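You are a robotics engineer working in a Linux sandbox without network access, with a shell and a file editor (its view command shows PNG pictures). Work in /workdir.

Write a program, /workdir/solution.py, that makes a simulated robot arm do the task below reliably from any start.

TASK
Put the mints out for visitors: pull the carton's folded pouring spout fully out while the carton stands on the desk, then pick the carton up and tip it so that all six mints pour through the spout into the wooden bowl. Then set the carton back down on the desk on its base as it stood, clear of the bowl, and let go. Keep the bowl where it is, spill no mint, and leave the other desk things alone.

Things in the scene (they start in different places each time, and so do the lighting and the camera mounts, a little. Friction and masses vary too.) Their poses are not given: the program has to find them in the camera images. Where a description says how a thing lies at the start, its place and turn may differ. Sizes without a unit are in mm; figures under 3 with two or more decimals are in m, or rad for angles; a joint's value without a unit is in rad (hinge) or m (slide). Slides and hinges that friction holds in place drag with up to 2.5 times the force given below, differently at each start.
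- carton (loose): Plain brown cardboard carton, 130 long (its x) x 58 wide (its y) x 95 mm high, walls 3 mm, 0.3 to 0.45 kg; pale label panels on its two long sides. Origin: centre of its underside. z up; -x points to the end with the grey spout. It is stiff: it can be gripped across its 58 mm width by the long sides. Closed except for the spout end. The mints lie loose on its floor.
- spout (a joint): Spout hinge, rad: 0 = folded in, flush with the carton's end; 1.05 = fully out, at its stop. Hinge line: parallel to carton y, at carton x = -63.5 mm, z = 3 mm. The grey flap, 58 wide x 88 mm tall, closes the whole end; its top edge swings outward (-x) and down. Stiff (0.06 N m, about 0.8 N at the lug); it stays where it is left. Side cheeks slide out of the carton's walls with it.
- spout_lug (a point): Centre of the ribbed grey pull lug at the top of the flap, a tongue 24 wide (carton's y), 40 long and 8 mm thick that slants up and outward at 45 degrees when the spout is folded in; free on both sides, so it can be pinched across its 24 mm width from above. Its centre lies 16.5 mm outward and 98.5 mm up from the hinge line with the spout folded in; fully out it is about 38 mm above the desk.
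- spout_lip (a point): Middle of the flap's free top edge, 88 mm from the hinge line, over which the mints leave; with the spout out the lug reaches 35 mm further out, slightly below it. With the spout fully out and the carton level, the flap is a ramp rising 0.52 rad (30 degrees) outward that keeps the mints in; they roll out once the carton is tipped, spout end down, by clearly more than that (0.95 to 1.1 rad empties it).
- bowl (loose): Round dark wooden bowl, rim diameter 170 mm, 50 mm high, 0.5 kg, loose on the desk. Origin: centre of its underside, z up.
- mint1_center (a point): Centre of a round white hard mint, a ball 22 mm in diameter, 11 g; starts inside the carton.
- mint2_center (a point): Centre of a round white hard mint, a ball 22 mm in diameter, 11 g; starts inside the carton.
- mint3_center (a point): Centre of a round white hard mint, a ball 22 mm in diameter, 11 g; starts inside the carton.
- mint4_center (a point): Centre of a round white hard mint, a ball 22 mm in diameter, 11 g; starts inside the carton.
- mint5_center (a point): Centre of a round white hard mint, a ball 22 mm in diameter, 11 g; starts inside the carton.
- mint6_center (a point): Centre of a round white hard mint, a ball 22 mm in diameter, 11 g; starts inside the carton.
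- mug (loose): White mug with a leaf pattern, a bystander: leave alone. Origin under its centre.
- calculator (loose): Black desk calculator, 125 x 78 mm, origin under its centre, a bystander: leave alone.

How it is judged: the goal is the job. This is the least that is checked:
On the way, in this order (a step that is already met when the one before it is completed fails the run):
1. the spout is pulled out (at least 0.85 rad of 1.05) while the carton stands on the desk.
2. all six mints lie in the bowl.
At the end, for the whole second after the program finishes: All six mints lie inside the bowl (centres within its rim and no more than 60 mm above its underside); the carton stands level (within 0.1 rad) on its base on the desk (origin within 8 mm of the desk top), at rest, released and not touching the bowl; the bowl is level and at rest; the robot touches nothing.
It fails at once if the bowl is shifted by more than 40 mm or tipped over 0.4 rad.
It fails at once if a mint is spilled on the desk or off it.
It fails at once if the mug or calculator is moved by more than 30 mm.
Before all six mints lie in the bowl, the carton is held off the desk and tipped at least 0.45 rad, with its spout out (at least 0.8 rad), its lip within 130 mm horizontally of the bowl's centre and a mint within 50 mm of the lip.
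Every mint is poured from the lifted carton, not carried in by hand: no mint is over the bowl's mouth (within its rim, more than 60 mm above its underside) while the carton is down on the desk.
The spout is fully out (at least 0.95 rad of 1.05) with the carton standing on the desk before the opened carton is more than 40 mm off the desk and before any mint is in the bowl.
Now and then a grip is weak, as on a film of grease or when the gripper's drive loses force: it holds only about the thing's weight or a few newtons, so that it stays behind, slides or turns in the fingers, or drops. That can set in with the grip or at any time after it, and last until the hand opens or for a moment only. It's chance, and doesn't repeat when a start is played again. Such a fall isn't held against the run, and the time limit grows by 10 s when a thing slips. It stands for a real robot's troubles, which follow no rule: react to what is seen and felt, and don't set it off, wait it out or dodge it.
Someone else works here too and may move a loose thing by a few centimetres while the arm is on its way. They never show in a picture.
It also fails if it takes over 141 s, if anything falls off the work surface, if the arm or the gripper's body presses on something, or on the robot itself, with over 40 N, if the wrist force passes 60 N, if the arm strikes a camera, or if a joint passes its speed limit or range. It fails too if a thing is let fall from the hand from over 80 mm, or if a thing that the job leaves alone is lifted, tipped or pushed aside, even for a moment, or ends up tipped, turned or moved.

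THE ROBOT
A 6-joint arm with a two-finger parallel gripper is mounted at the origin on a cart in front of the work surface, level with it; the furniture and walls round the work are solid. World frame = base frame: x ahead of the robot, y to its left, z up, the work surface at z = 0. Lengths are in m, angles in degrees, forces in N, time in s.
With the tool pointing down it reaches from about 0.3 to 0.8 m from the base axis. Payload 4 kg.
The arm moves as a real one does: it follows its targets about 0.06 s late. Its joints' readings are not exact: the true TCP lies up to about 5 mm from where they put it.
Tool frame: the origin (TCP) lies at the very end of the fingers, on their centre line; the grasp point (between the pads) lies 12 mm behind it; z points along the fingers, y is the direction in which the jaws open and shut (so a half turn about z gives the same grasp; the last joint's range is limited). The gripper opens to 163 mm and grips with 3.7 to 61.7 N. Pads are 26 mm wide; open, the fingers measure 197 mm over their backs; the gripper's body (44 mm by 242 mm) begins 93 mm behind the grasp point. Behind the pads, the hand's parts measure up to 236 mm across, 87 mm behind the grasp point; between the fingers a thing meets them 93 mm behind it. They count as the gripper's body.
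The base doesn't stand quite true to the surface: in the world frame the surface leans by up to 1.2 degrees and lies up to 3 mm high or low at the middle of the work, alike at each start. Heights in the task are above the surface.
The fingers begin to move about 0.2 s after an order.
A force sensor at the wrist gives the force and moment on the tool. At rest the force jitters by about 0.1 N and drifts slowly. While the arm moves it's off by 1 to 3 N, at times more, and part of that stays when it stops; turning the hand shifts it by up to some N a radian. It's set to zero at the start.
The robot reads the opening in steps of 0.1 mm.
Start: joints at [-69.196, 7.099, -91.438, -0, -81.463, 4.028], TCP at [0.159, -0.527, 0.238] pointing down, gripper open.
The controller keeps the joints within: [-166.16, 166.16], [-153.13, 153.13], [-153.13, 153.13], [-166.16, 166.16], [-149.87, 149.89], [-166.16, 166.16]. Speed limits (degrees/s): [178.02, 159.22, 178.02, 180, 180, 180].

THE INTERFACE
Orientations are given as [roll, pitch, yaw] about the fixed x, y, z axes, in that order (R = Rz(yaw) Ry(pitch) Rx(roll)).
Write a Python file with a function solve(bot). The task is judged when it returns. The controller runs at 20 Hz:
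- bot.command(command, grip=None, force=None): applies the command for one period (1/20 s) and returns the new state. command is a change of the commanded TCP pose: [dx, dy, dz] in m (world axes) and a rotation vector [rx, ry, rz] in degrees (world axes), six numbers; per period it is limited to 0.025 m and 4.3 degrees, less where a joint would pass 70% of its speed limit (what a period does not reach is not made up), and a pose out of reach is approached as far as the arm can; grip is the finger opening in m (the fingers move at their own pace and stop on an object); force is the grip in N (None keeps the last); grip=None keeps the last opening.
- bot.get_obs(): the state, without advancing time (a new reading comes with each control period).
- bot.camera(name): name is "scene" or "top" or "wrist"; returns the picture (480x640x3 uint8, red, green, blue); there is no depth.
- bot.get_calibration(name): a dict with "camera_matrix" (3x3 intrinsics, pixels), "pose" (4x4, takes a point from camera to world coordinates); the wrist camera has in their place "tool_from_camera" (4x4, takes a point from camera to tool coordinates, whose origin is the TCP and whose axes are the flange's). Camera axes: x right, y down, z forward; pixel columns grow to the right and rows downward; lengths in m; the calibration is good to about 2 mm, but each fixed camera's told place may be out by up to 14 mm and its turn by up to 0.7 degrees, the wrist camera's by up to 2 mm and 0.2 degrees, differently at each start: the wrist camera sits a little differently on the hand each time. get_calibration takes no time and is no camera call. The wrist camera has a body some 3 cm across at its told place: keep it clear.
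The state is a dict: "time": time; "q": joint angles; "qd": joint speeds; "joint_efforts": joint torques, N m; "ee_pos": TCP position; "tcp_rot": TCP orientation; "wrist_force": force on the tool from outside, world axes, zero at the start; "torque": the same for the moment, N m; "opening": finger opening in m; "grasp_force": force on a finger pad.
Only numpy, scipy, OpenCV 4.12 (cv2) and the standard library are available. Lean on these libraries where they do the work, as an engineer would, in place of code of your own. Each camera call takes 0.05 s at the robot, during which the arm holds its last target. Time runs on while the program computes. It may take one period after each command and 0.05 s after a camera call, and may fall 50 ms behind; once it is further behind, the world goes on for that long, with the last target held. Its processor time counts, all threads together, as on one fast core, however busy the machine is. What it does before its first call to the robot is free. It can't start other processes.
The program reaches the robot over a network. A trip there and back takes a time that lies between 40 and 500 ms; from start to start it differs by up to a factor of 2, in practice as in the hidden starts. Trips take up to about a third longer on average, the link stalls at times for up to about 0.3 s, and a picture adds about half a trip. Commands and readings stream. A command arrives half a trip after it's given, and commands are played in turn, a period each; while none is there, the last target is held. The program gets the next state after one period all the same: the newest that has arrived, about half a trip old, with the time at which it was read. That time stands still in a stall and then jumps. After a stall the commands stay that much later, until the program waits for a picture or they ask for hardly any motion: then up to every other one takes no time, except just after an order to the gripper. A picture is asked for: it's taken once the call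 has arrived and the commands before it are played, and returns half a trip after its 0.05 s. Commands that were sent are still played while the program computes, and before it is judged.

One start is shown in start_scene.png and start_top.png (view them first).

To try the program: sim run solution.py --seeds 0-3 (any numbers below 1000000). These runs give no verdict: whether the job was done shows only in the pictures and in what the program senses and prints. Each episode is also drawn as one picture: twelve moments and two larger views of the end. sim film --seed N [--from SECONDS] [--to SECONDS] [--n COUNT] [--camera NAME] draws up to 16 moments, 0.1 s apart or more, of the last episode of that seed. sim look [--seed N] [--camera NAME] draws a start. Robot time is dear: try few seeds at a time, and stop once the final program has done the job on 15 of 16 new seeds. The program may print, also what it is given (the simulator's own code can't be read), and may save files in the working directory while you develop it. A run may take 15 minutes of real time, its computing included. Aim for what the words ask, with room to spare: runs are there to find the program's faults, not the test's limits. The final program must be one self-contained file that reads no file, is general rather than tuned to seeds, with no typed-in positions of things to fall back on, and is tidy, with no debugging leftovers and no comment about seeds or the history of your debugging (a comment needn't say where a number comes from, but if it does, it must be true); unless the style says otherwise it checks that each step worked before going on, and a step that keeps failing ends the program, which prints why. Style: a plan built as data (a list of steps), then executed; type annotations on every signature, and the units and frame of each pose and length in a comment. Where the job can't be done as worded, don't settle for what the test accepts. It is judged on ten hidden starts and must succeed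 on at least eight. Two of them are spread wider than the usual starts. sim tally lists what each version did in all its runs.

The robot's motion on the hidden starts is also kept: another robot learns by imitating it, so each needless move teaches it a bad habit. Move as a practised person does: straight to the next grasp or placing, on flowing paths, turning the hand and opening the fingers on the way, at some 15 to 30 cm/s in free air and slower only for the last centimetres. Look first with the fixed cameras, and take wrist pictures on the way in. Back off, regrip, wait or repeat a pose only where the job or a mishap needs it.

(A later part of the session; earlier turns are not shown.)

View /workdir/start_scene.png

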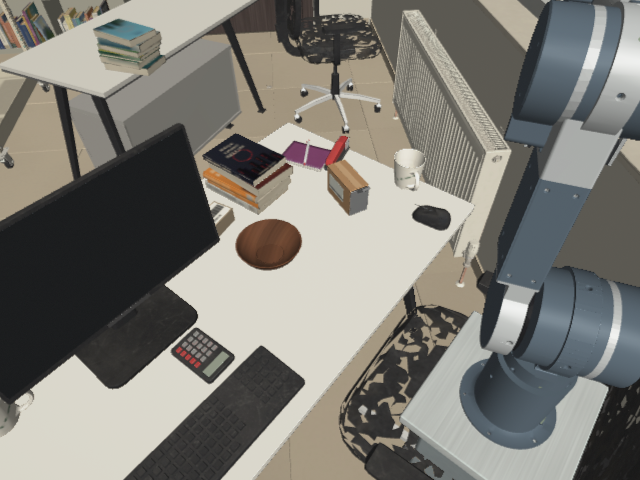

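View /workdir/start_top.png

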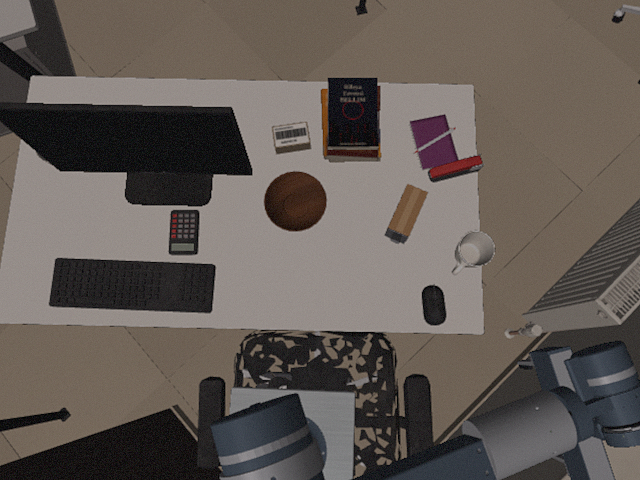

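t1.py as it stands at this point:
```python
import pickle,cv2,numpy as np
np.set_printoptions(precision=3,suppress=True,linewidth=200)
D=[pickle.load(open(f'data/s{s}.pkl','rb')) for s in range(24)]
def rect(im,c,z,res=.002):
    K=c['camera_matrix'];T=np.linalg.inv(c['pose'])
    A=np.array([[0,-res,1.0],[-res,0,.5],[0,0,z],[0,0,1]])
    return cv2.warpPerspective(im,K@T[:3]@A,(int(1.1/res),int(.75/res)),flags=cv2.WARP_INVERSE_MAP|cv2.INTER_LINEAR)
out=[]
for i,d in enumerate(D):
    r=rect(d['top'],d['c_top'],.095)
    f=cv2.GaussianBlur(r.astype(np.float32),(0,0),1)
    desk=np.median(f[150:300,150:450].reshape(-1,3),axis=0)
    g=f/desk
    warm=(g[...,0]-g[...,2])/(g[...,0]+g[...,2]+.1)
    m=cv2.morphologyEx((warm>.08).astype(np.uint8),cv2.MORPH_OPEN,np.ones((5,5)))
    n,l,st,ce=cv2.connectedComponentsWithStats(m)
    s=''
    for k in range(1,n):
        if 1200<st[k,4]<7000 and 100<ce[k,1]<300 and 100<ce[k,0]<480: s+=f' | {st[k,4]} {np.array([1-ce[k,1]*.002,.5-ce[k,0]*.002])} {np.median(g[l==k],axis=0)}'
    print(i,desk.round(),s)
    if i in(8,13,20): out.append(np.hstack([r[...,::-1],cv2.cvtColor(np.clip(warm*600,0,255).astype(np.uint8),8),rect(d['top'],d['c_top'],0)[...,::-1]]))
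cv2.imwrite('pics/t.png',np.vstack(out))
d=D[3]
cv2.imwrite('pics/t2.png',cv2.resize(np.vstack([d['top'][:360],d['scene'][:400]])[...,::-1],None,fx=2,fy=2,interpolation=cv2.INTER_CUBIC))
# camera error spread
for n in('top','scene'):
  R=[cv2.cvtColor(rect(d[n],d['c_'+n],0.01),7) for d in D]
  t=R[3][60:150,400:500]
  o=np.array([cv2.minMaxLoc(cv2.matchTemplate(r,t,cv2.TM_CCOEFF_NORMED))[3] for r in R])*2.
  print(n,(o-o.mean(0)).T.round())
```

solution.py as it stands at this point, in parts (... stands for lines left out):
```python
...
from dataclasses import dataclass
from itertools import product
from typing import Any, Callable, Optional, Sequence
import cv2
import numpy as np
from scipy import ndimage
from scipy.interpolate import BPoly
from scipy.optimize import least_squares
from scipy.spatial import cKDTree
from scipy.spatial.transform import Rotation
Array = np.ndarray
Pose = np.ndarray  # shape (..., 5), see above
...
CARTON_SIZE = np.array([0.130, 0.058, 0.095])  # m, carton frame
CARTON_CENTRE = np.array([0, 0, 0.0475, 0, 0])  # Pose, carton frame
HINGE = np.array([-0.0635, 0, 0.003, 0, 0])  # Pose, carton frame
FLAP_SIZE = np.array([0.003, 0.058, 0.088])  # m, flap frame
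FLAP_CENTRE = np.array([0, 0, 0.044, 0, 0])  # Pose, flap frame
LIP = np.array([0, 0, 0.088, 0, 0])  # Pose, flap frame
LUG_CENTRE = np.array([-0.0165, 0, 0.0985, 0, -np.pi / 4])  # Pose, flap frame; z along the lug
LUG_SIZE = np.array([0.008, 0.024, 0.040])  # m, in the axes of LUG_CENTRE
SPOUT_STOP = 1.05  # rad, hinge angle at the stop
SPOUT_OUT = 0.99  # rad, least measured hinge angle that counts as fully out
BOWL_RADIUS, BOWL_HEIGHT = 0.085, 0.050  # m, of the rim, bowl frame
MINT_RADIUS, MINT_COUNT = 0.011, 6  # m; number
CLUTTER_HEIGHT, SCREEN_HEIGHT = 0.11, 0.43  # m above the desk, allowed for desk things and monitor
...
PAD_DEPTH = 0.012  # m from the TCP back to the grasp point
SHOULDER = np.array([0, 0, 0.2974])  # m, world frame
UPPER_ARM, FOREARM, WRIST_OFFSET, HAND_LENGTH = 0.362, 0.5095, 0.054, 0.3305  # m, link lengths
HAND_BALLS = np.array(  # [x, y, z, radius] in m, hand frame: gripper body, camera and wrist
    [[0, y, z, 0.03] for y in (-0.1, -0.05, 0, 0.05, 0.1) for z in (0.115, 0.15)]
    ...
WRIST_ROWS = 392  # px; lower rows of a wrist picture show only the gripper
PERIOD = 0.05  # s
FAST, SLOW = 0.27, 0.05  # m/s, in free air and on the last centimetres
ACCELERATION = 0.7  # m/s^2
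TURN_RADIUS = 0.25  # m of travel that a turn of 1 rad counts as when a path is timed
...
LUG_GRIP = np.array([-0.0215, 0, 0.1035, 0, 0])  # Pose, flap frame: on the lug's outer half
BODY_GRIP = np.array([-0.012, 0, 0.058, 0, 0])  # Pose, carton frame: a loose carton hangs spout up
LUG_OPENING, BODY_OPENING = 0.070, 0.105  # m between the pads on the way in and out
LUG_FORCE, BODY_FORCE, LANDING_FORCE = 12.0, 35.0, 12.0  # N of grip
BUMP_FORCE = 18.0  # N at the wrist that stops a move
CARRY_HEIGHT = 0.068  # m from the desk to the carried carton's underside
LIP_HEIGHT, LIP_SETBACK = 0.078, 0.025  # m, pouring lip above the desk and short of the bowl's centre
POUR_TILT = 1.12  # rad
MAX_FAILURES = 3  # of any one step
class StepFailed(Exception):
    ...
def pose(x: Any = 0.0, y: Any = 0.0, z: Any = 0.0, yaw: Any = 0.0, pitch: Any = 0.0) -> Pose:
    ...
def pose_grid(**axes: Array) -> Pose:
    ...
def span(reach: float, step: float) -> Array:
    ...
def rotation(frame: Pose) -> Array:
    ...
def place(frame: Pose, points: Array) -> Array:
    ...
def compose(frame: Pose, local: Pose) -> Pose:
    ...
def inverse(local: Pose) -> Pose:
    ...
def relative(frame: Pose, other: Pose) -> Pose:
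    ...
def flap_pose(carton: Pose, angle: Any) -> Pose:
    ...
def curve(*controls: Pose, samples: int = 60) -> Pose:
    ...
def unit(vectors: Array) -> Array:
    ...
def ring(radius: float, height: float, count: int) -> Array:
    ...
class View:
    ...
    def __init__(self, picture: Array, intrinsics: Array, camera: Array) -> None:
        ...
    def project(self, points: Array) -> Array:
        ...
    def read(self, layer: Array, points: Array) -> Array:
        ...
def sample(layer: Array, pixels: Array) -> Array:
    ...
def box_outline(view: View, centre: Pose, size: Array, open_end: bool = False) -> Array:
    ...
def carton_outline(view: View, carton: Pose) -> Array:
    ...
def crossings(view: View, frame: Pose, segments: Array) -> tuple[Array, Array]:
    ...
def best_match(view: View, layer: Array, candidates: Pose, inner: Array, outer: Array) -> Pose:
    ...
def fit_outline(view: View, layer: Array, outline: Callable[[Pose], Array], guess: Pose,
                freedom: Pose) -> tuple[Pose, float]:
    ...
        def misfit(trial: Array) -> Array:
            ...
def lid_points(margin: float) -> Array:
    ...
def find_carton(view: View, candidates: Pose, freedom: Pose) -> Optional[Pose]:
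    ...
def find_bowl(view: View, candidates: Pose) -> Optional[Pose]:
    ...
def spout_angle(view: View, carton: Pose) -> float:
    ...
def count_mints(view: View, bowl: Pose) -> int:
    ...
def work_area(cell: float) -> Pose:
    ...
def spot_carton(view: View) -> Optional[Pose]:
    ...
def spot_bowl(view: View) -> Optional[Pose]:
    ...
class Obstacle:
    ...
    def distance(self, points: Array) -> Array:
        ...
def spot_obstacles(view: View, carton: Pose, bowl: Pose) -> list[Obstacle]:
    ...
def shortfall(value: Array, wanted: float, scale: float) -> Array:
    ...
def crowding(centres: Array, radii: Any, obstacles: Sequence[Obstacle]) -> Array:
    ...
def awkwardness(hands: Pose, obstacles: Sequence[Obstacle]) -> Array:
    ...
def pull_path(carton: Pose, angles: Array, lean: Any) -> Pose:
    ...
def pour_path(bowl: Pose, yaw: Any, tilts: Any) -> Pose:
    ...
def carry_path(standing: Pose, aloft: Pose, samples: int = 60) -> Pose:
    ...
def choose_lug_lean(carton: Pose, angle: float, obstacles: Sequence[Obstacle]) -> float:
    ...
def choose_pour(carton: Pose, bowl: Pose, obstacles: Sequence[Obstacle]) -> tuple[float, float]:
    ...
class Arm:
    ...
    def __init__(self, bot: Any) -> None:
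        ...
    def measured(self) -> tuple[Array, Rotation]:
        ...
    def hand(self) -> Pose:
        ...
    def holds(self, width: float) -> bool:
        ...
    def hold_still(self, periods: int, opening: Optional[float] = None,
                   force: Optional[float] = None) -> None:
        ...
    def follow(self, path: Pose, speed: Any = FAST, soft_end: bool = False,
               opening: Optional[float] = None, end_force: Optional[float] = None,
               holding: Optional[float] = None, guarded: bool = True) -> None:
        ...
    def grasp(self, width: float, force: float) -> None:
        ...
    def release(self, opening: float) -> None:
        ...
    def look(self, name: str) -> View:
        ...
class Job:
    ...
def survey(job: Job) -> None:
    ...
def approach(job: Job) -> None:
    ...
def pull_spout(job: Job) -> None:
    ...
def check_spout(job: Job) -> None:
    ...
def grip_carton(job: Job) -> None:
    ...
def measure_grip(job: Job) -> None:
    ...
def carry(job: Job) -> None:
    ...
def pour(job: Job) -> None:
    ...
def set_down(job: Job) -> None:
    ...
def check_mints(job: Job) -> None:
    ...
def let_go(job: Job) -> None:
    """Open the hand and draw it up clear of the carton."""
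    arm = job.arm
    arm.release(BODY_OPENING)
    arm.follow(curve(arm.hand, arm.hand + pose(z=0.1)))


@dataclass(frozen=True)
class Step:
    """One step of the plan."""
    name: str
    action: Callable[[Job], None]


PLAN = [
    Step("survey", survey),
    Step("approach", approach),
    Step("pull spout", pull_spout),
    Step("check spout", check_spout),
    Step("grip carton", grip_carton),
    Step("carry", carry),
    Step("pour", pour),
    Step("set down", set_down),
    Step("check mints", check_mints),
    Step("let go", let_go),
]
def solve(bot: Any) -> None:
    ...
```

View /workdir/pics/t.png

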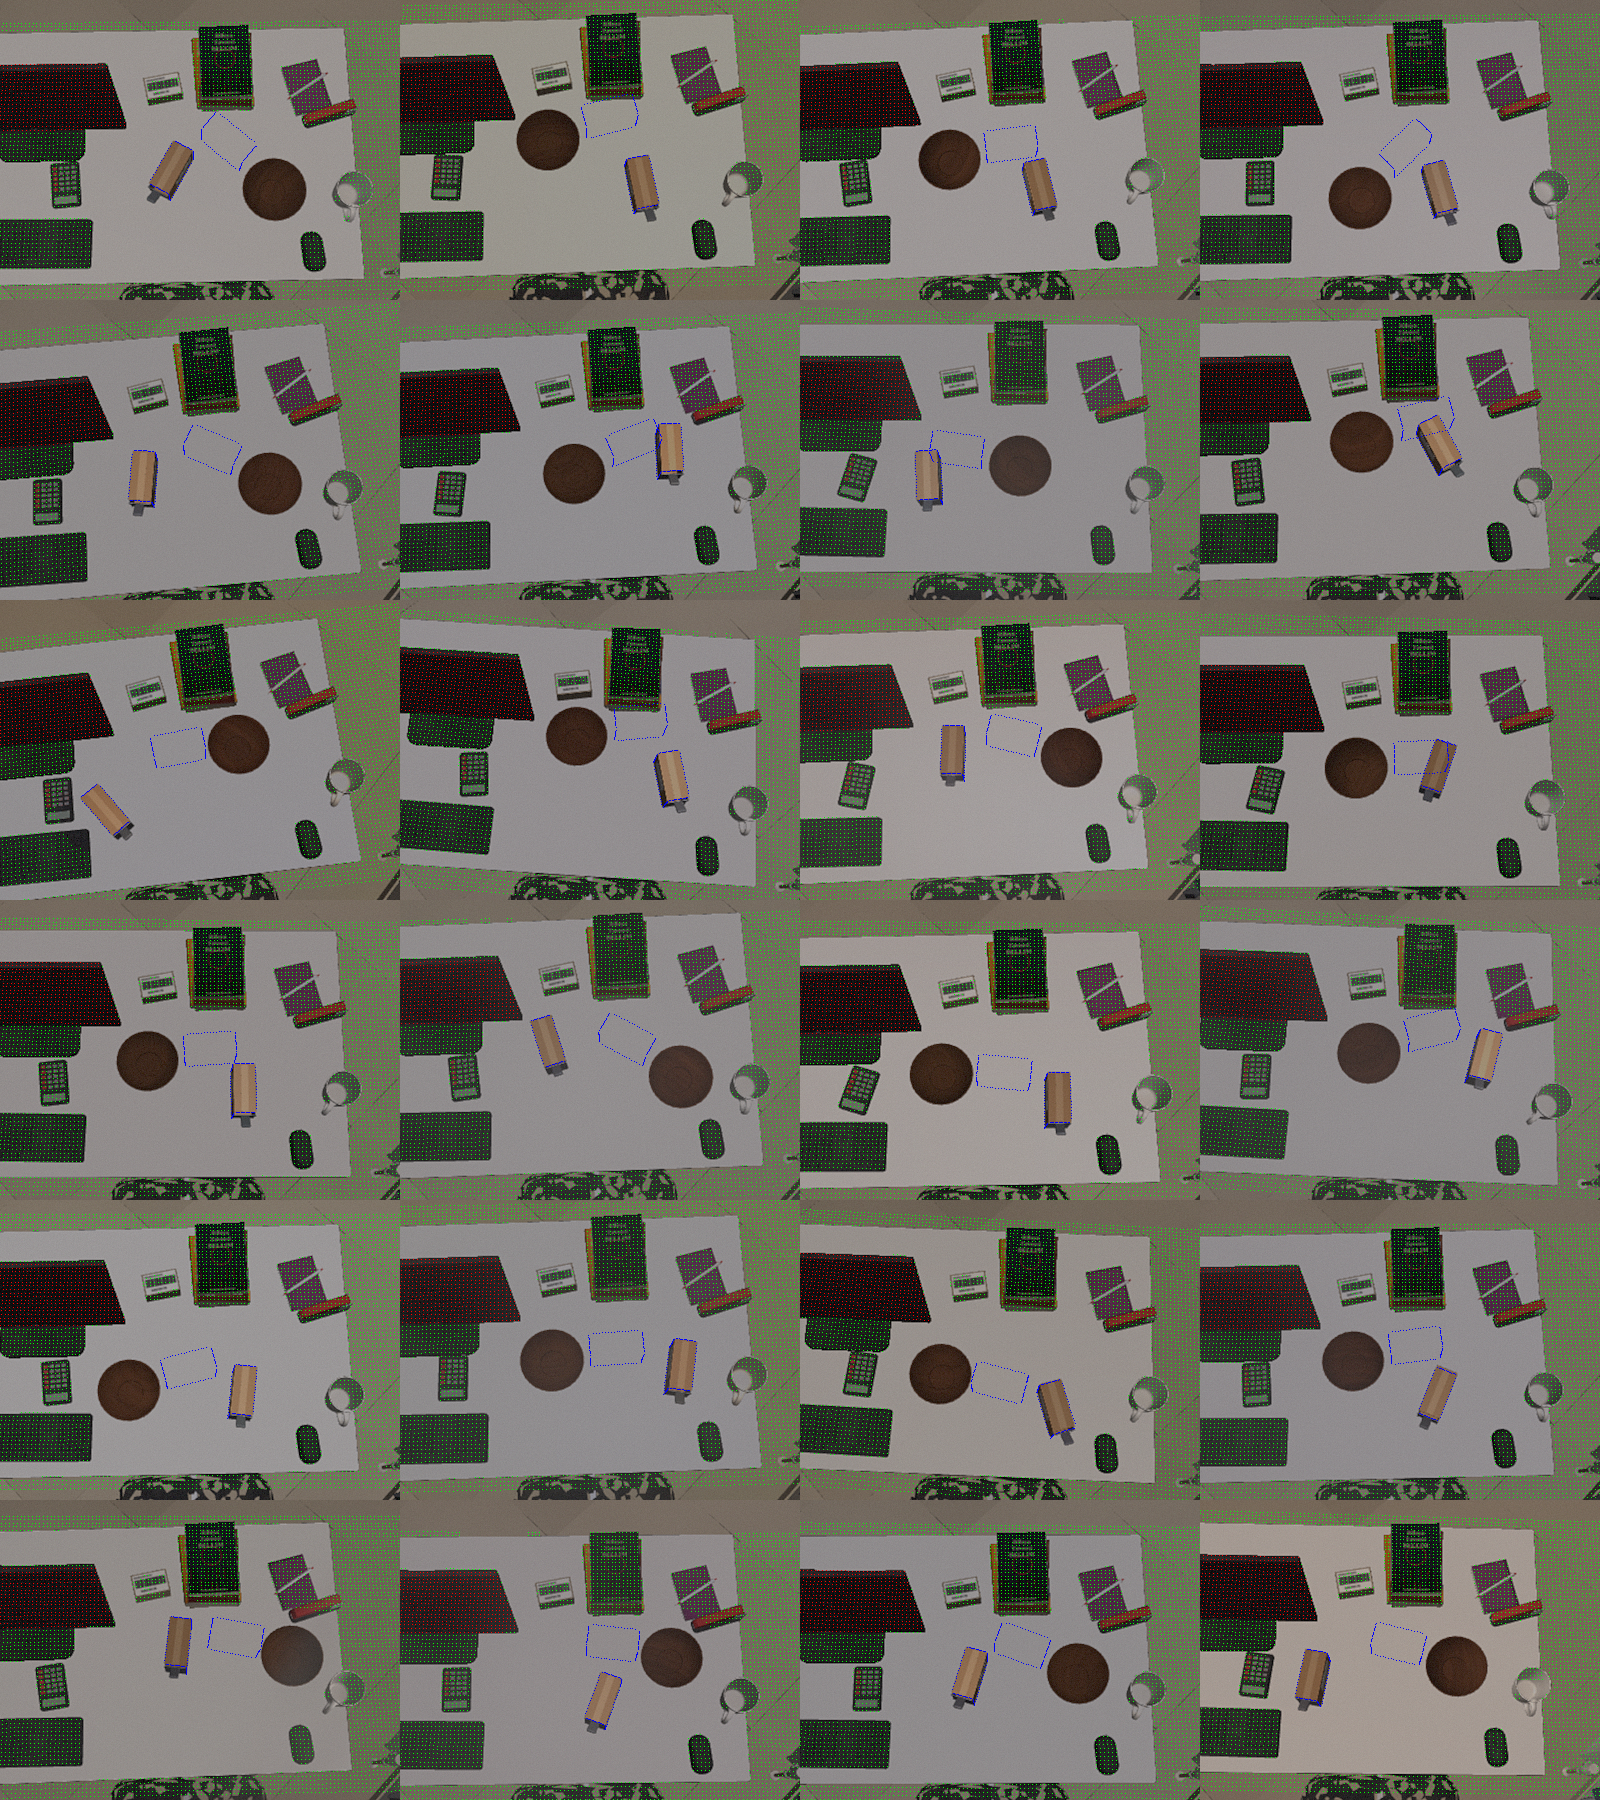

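```bash
cd /workdir; cat > wrap.py <<'E'

import pickle as _pk, dataclasses as _dc
np.set_printoptions(precision=4,suppress=True,linewidth=200)
_solve=solve
class _Bot:
    def __init__(s,b): s.b=b;s.log=[];s.pics=[];s.step='';s.jobs=[]
    def command(s,c,grip=None,force=None):
        o=s.b.command(c,grip=grip,force=force);s.log.append((s.step,o,np.array(c)));return o
    def get_obs(s): return s.b.get_obs()
    def get_calibration(s,n): return s.b.get_calibration(n)
    def camera(s,n):
        im=s.b.camera(n);s.pics.append((s.step,n,im,s.b.get_obs(),s.b.get_calibration(n),len(s.jobs)));return im
def solve(bot):
    B=_Bot(bot);last={}
    def wrap(st):
        def f(job):
            B.step=st.name;n=len(B.log)
            try: return st.action(job)
            finally:
                cur={k:np.copy(v) for k,v in vars(job).items() if isinstance(v,(np.ndarray,float,int))}
                ch=' '.join(f'{k}={v.round(4) if v.dtype!=bool else v}' for k,v in cur.items() if k!='home' and (k not in last or not np.array_equal(last[k],v)))
                last.update(cur);B.jobs.append((st.name,cur))
                F=max([np.linalg.norm(l[1]['wrist_force']) for l in B.log[n:]]+[0])
                print(f"[{bot.get_obs()['time']:.1f} {st.name} F{F:.0f}] {ch}")
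        return _dc.replace(st,action=f)
    keep=list(PLAN);PLAN[:]=[wrap(s) for s in keep]
    try: _solve(B)
    finally:
        PLAN[:]=keep
        key='%.6f'%bot.get_calibration('top')['pose'][0][3]
        _pk.dump((B.log,B.pics,B.jobs),open(f'data/run_{key}.pkl','wb'));print('KEY',key)
E
cat > go.sh <<'E'
#!/bin/bash
cat ${2:-solution.py} wrap.py > dev.py
sim run dev.py --seeds $1 > last.log 2>&1; cat last.log >> all.log; grep -v -e KEY -e printed: last.log | sed 's/(forces smoothed.*limit)//'
python3 - <<'P'
import re,os
for s,k in re.findall(r'^seed (\d+):.*?KEY (\S+)',open('last.log').read(),re.S|re.M): os.rename(f'data/run_{k}.pkl',f'data/r{s}.pkl')
P
E
chmod +x go.sh
cat > show.py <<'E'
import sys,pickle
from solution import *
def view(p):
    st,n,im,o,c,j=p
    if n!='wrist': return View(im,c['camera_matrix'],c['pose'])
    T=np.eye(4);T[:3,:3]=Rotation.from_euler('xyz',o['tcp_rot'],degrees=True).as_matrix();T[:3,3]=o['ee_pos']
    return View(im[:WRIST_ROWS],c['camera_matrix'],T@c['tool_from_camera'])
def hand(o):
    r=Rotation.from_euler('xyz',o['tcp_rot'],degrees=True);y,p,_=r.as_euler('ZYX');return pose(*(o['ee_pos']-r.apply([0,0,.012])),y,p)
if __name__=='__main__':
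  ims=[]
  for s in sys.argv[1:]:
    log,pics,jobs=pickle.load(open(f'data/r{s}.pkl','rb'))
    for p in pics:
        v=view(p);im=p[2][...,::-1].copy();J=jobs[p[5]][1]
        def dots(P,col):
            for q in P: cv2.circle(im,tuple(np.clip(q,-9999,9999).round().astype(int)),1 if p[1]=='wrist' else 0,col)
        if p[1]=='wrist' and 'carton' in J:
            c=J['carton']
            if abs(p[3]['opening']-.058)<.005: c=compose(hand(p[3]),inverse(J['grip']))
            dots(crossings(v,c,carton_outline(v,c))[0],(255,0,0))
            for ce,sz in((FLAP_CENTRE,FLAP_SIZE),(LUG_CENTRE,LUG_SIZE)):
                b=compose(flap_pose(c,J['spout']),ce);dots(crossings(v,b,box_outline(v,b,sz))[0][::3],(0,255,0))
            dots(v.project(place(J['bowl'],ring(.085,.05,60))),(0,0,255))
        cv2.putText(im,f"{s} {p[0]} {p[3]['time']:.1f}",(5,470),0,.7,(0,255,255),2);ims.append(im)
  while len(ims)%3: ims.append(ims[0]*0)
  cv2.imwrite('pics/t.png',np.vstack([np.hstack(ims[i:i+3]) for i in range(0,len(ims),3)]))
E
cat > tr.py <<'E'
import sys,pickle,numpy as np
from show import hand
np.set_printoptions(precision=3,suppress=True,linewidth=200)
log,pics,jobs=pickle.load(open(f'data/r{sys.argv[1]}.pkl','rb'))
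for st,o,c in [l for l in log if l[0] in sys.argv[3:]][::int(sys.argv[2])]: print(st,'%.2f'%o['time'],hand(o),o['wrist_force'].round(1),o['torque'].round(2),'%.1f %.1f'%(o['opening']*1e3,o['grasp_force']))
E
time ./go.sh 3; python3 show.py 3; python3 tr.py 3 3 "pull spout" "set down"; cp $(ls -t pics/film*|head -1) pics/f.png
```

View /workdir/pics/t.png

View /workdir/pics/f.png

```text
seed 3: ran (9.44 s, 0.17 s of it while the program computed)
  peaks : {'wrist_N': 22.05, 'joint_speed': 0.28}
    [0.6 survey F0] carton=[ 0.5213 -0.1836  0.      0.2484  0.    ] bowl=[0.5019 0.0262 0.     0.     0.    ] bowl_from_top=[0.5019 0.0262 0.     0.     0.    ] spout=0.0 pour_yaw=0.0 poured=False
    [4.2 approach F5] carton=[ 0.5178 -0.1675 -0.0044  0.2633 -0.0009] bowl=[ 0.4963  0.0427 -0.0044  0.      0.    ] top_error=[-0.0035  0.0161 -0.0044  0.     -0.    ] spout=0.07
    [7.6 pull spout F20] 
    pull spout: the hand bumped into something
seed 3 drawn, picture: /workdir/pics/film_27_3.png
1 run
pull spout 4.21 [ 0.454 -0.201  0.251  0.249 -0.002] [-0.9 -0.1 -0.2] [ 0.    0.02 -0.  ] 70.1 0.0
pull spout 4.38 [ 0.454 -0.201  0.251  0.249 -0.002] [-1.  -0.3 -0.1] [-0.    0.02 -0.  ] 70.1 0.0
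pull spout 4.51 [ 0.454 -0.201  0.251  0.249 -0.001] [-1.1 -0.2  0.1] [-0.01  0.02 -0.01] 70.1 0.0
pull spout 4.65 [ 0.454 -0.201  0.251  0.249 -0.002] [-1.1 -0.1 -0.1] [-0.    0.03 -0.  ] 70.1 0.0
pull spout 4.79 [ 0.454 -0.201  0.251  0.249 -0.001] [-1.4 -0.1 -0.1] [-0.    0.04  0.01] 70.1 0.0
pull spout 4.96 [ 0.453 -0.202  0.248  0.246  0.028] [-1.3 -0.1 -0.3] [-0.01  0.01 -0.  ] 70.1 0.0
pull spout 5.05 [ 0.451 -0.201  0.243  0.246  0.073] [-0.9 -0.9 -0.4] [ 0.01 -0.01 -0.  ] 70.1 0.0
pull spout 5.20 [ 0.448 -0.2    0.229  0.249  0.19 ] [-1.6 -0.8  0.1] [ 0.04 -0.11 -0.01] 70.1 0.0
pull spout 5.34 [ 0.445 -0.198  0.21   0.253  0.326] [-0.9 -0.2  0.6] [ 0.07 -0.24 -0.  ] 70.1 0.0
pull spout 5.55 [ 0.439 -0.195  0.183  0.258  0.52 ] [ 0.8 -0.8 -1.3] [ 0.1  -0.38  0.  ] 70.1 0.0
pull spout 5.67 [ 0.436 -0.194  0.165  0.26   0.632] [-0.8 -0.   1.2] [ 0.12 -0.44  0.01] 70.1 0.0
pull spout 5.86 [ 0.432 -0.193  0.135  0.264  0.778] [-0.8 -0.1 -0.3] [ 0.15 -0.56  0.  ] 70.1 0.0
pull spout 6.03 [ 0.429 -0.192  0.113  0.268  0.851] [-1.2 -0.3 -0.8] [ 0.18 -0.64  0.  ] 70.1 0.0
pull spout 6.15 [ 0.428 -0.192  0.108  0.266  0.863] [-1.  -0.1 -0.6] [ 0.16 -0.6   0.01] 70.1 0.0
pull spout 6.33 [ 0.429 -0.192  0.106  0.261  0.866] [-1.2  0.1  0.3] [ 0.16 -0.58  0.  ] 70.1 0.0
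pull spout 6.46 [ 0.429 -0.192  0.102  0.263  0.868] [-0.6 -0.2 -0.2] [ 0.16 -0.61  0.  ] 70.1 0.0
pull spout 6.59 [ 0.429 -0.192  0.102  0.263  0.868] [-0.5  0.1  0.4] [ 0.17 -0.59  0.01] 65.7 0.0
pull spout 6.73 [ 0.429 -0.192  0.101  0.263  0.867] [-0.5  0.2  0.2] [ 0.16 -0.59  0.  ] 40.7 0.0
pull spout 6.88 [ 0.429 -0.192  0.101  0.263  0.867] [-1.1 -0.3  0.1] [ 0.12 -0.57 -0.04] 23.9 12.0
pull spout 7.00 [ 0.429 -0.192  0.101  0.263  0.867] [-1.  -0.3  0.2] [ 0.12 -0.57 -0.04] 23.9 12.0
pull spout 7.23 [ 0.429 -0.192  0.101  0.263  0.867] [-1.5 -0.3  0.7] [ 0.09 -0.43 -0.05] 23.9 12.0
pull spout 7.32 [ 0.429 -0.192  0.101  0.263  0.867] [-1.6 -0.1  0.5] [ 0.1  -0.44 -0.05] 23.9 12.0
pull spout 7.52 [ 0.429 -0.192  0.101  0.263  0.862] [-3.5 -0.4 14.3] [-0.47  2.1  -0.19] 23.9 12.0

real	0m6.772s
user	0m0.043s
sys	0m0.007s
```

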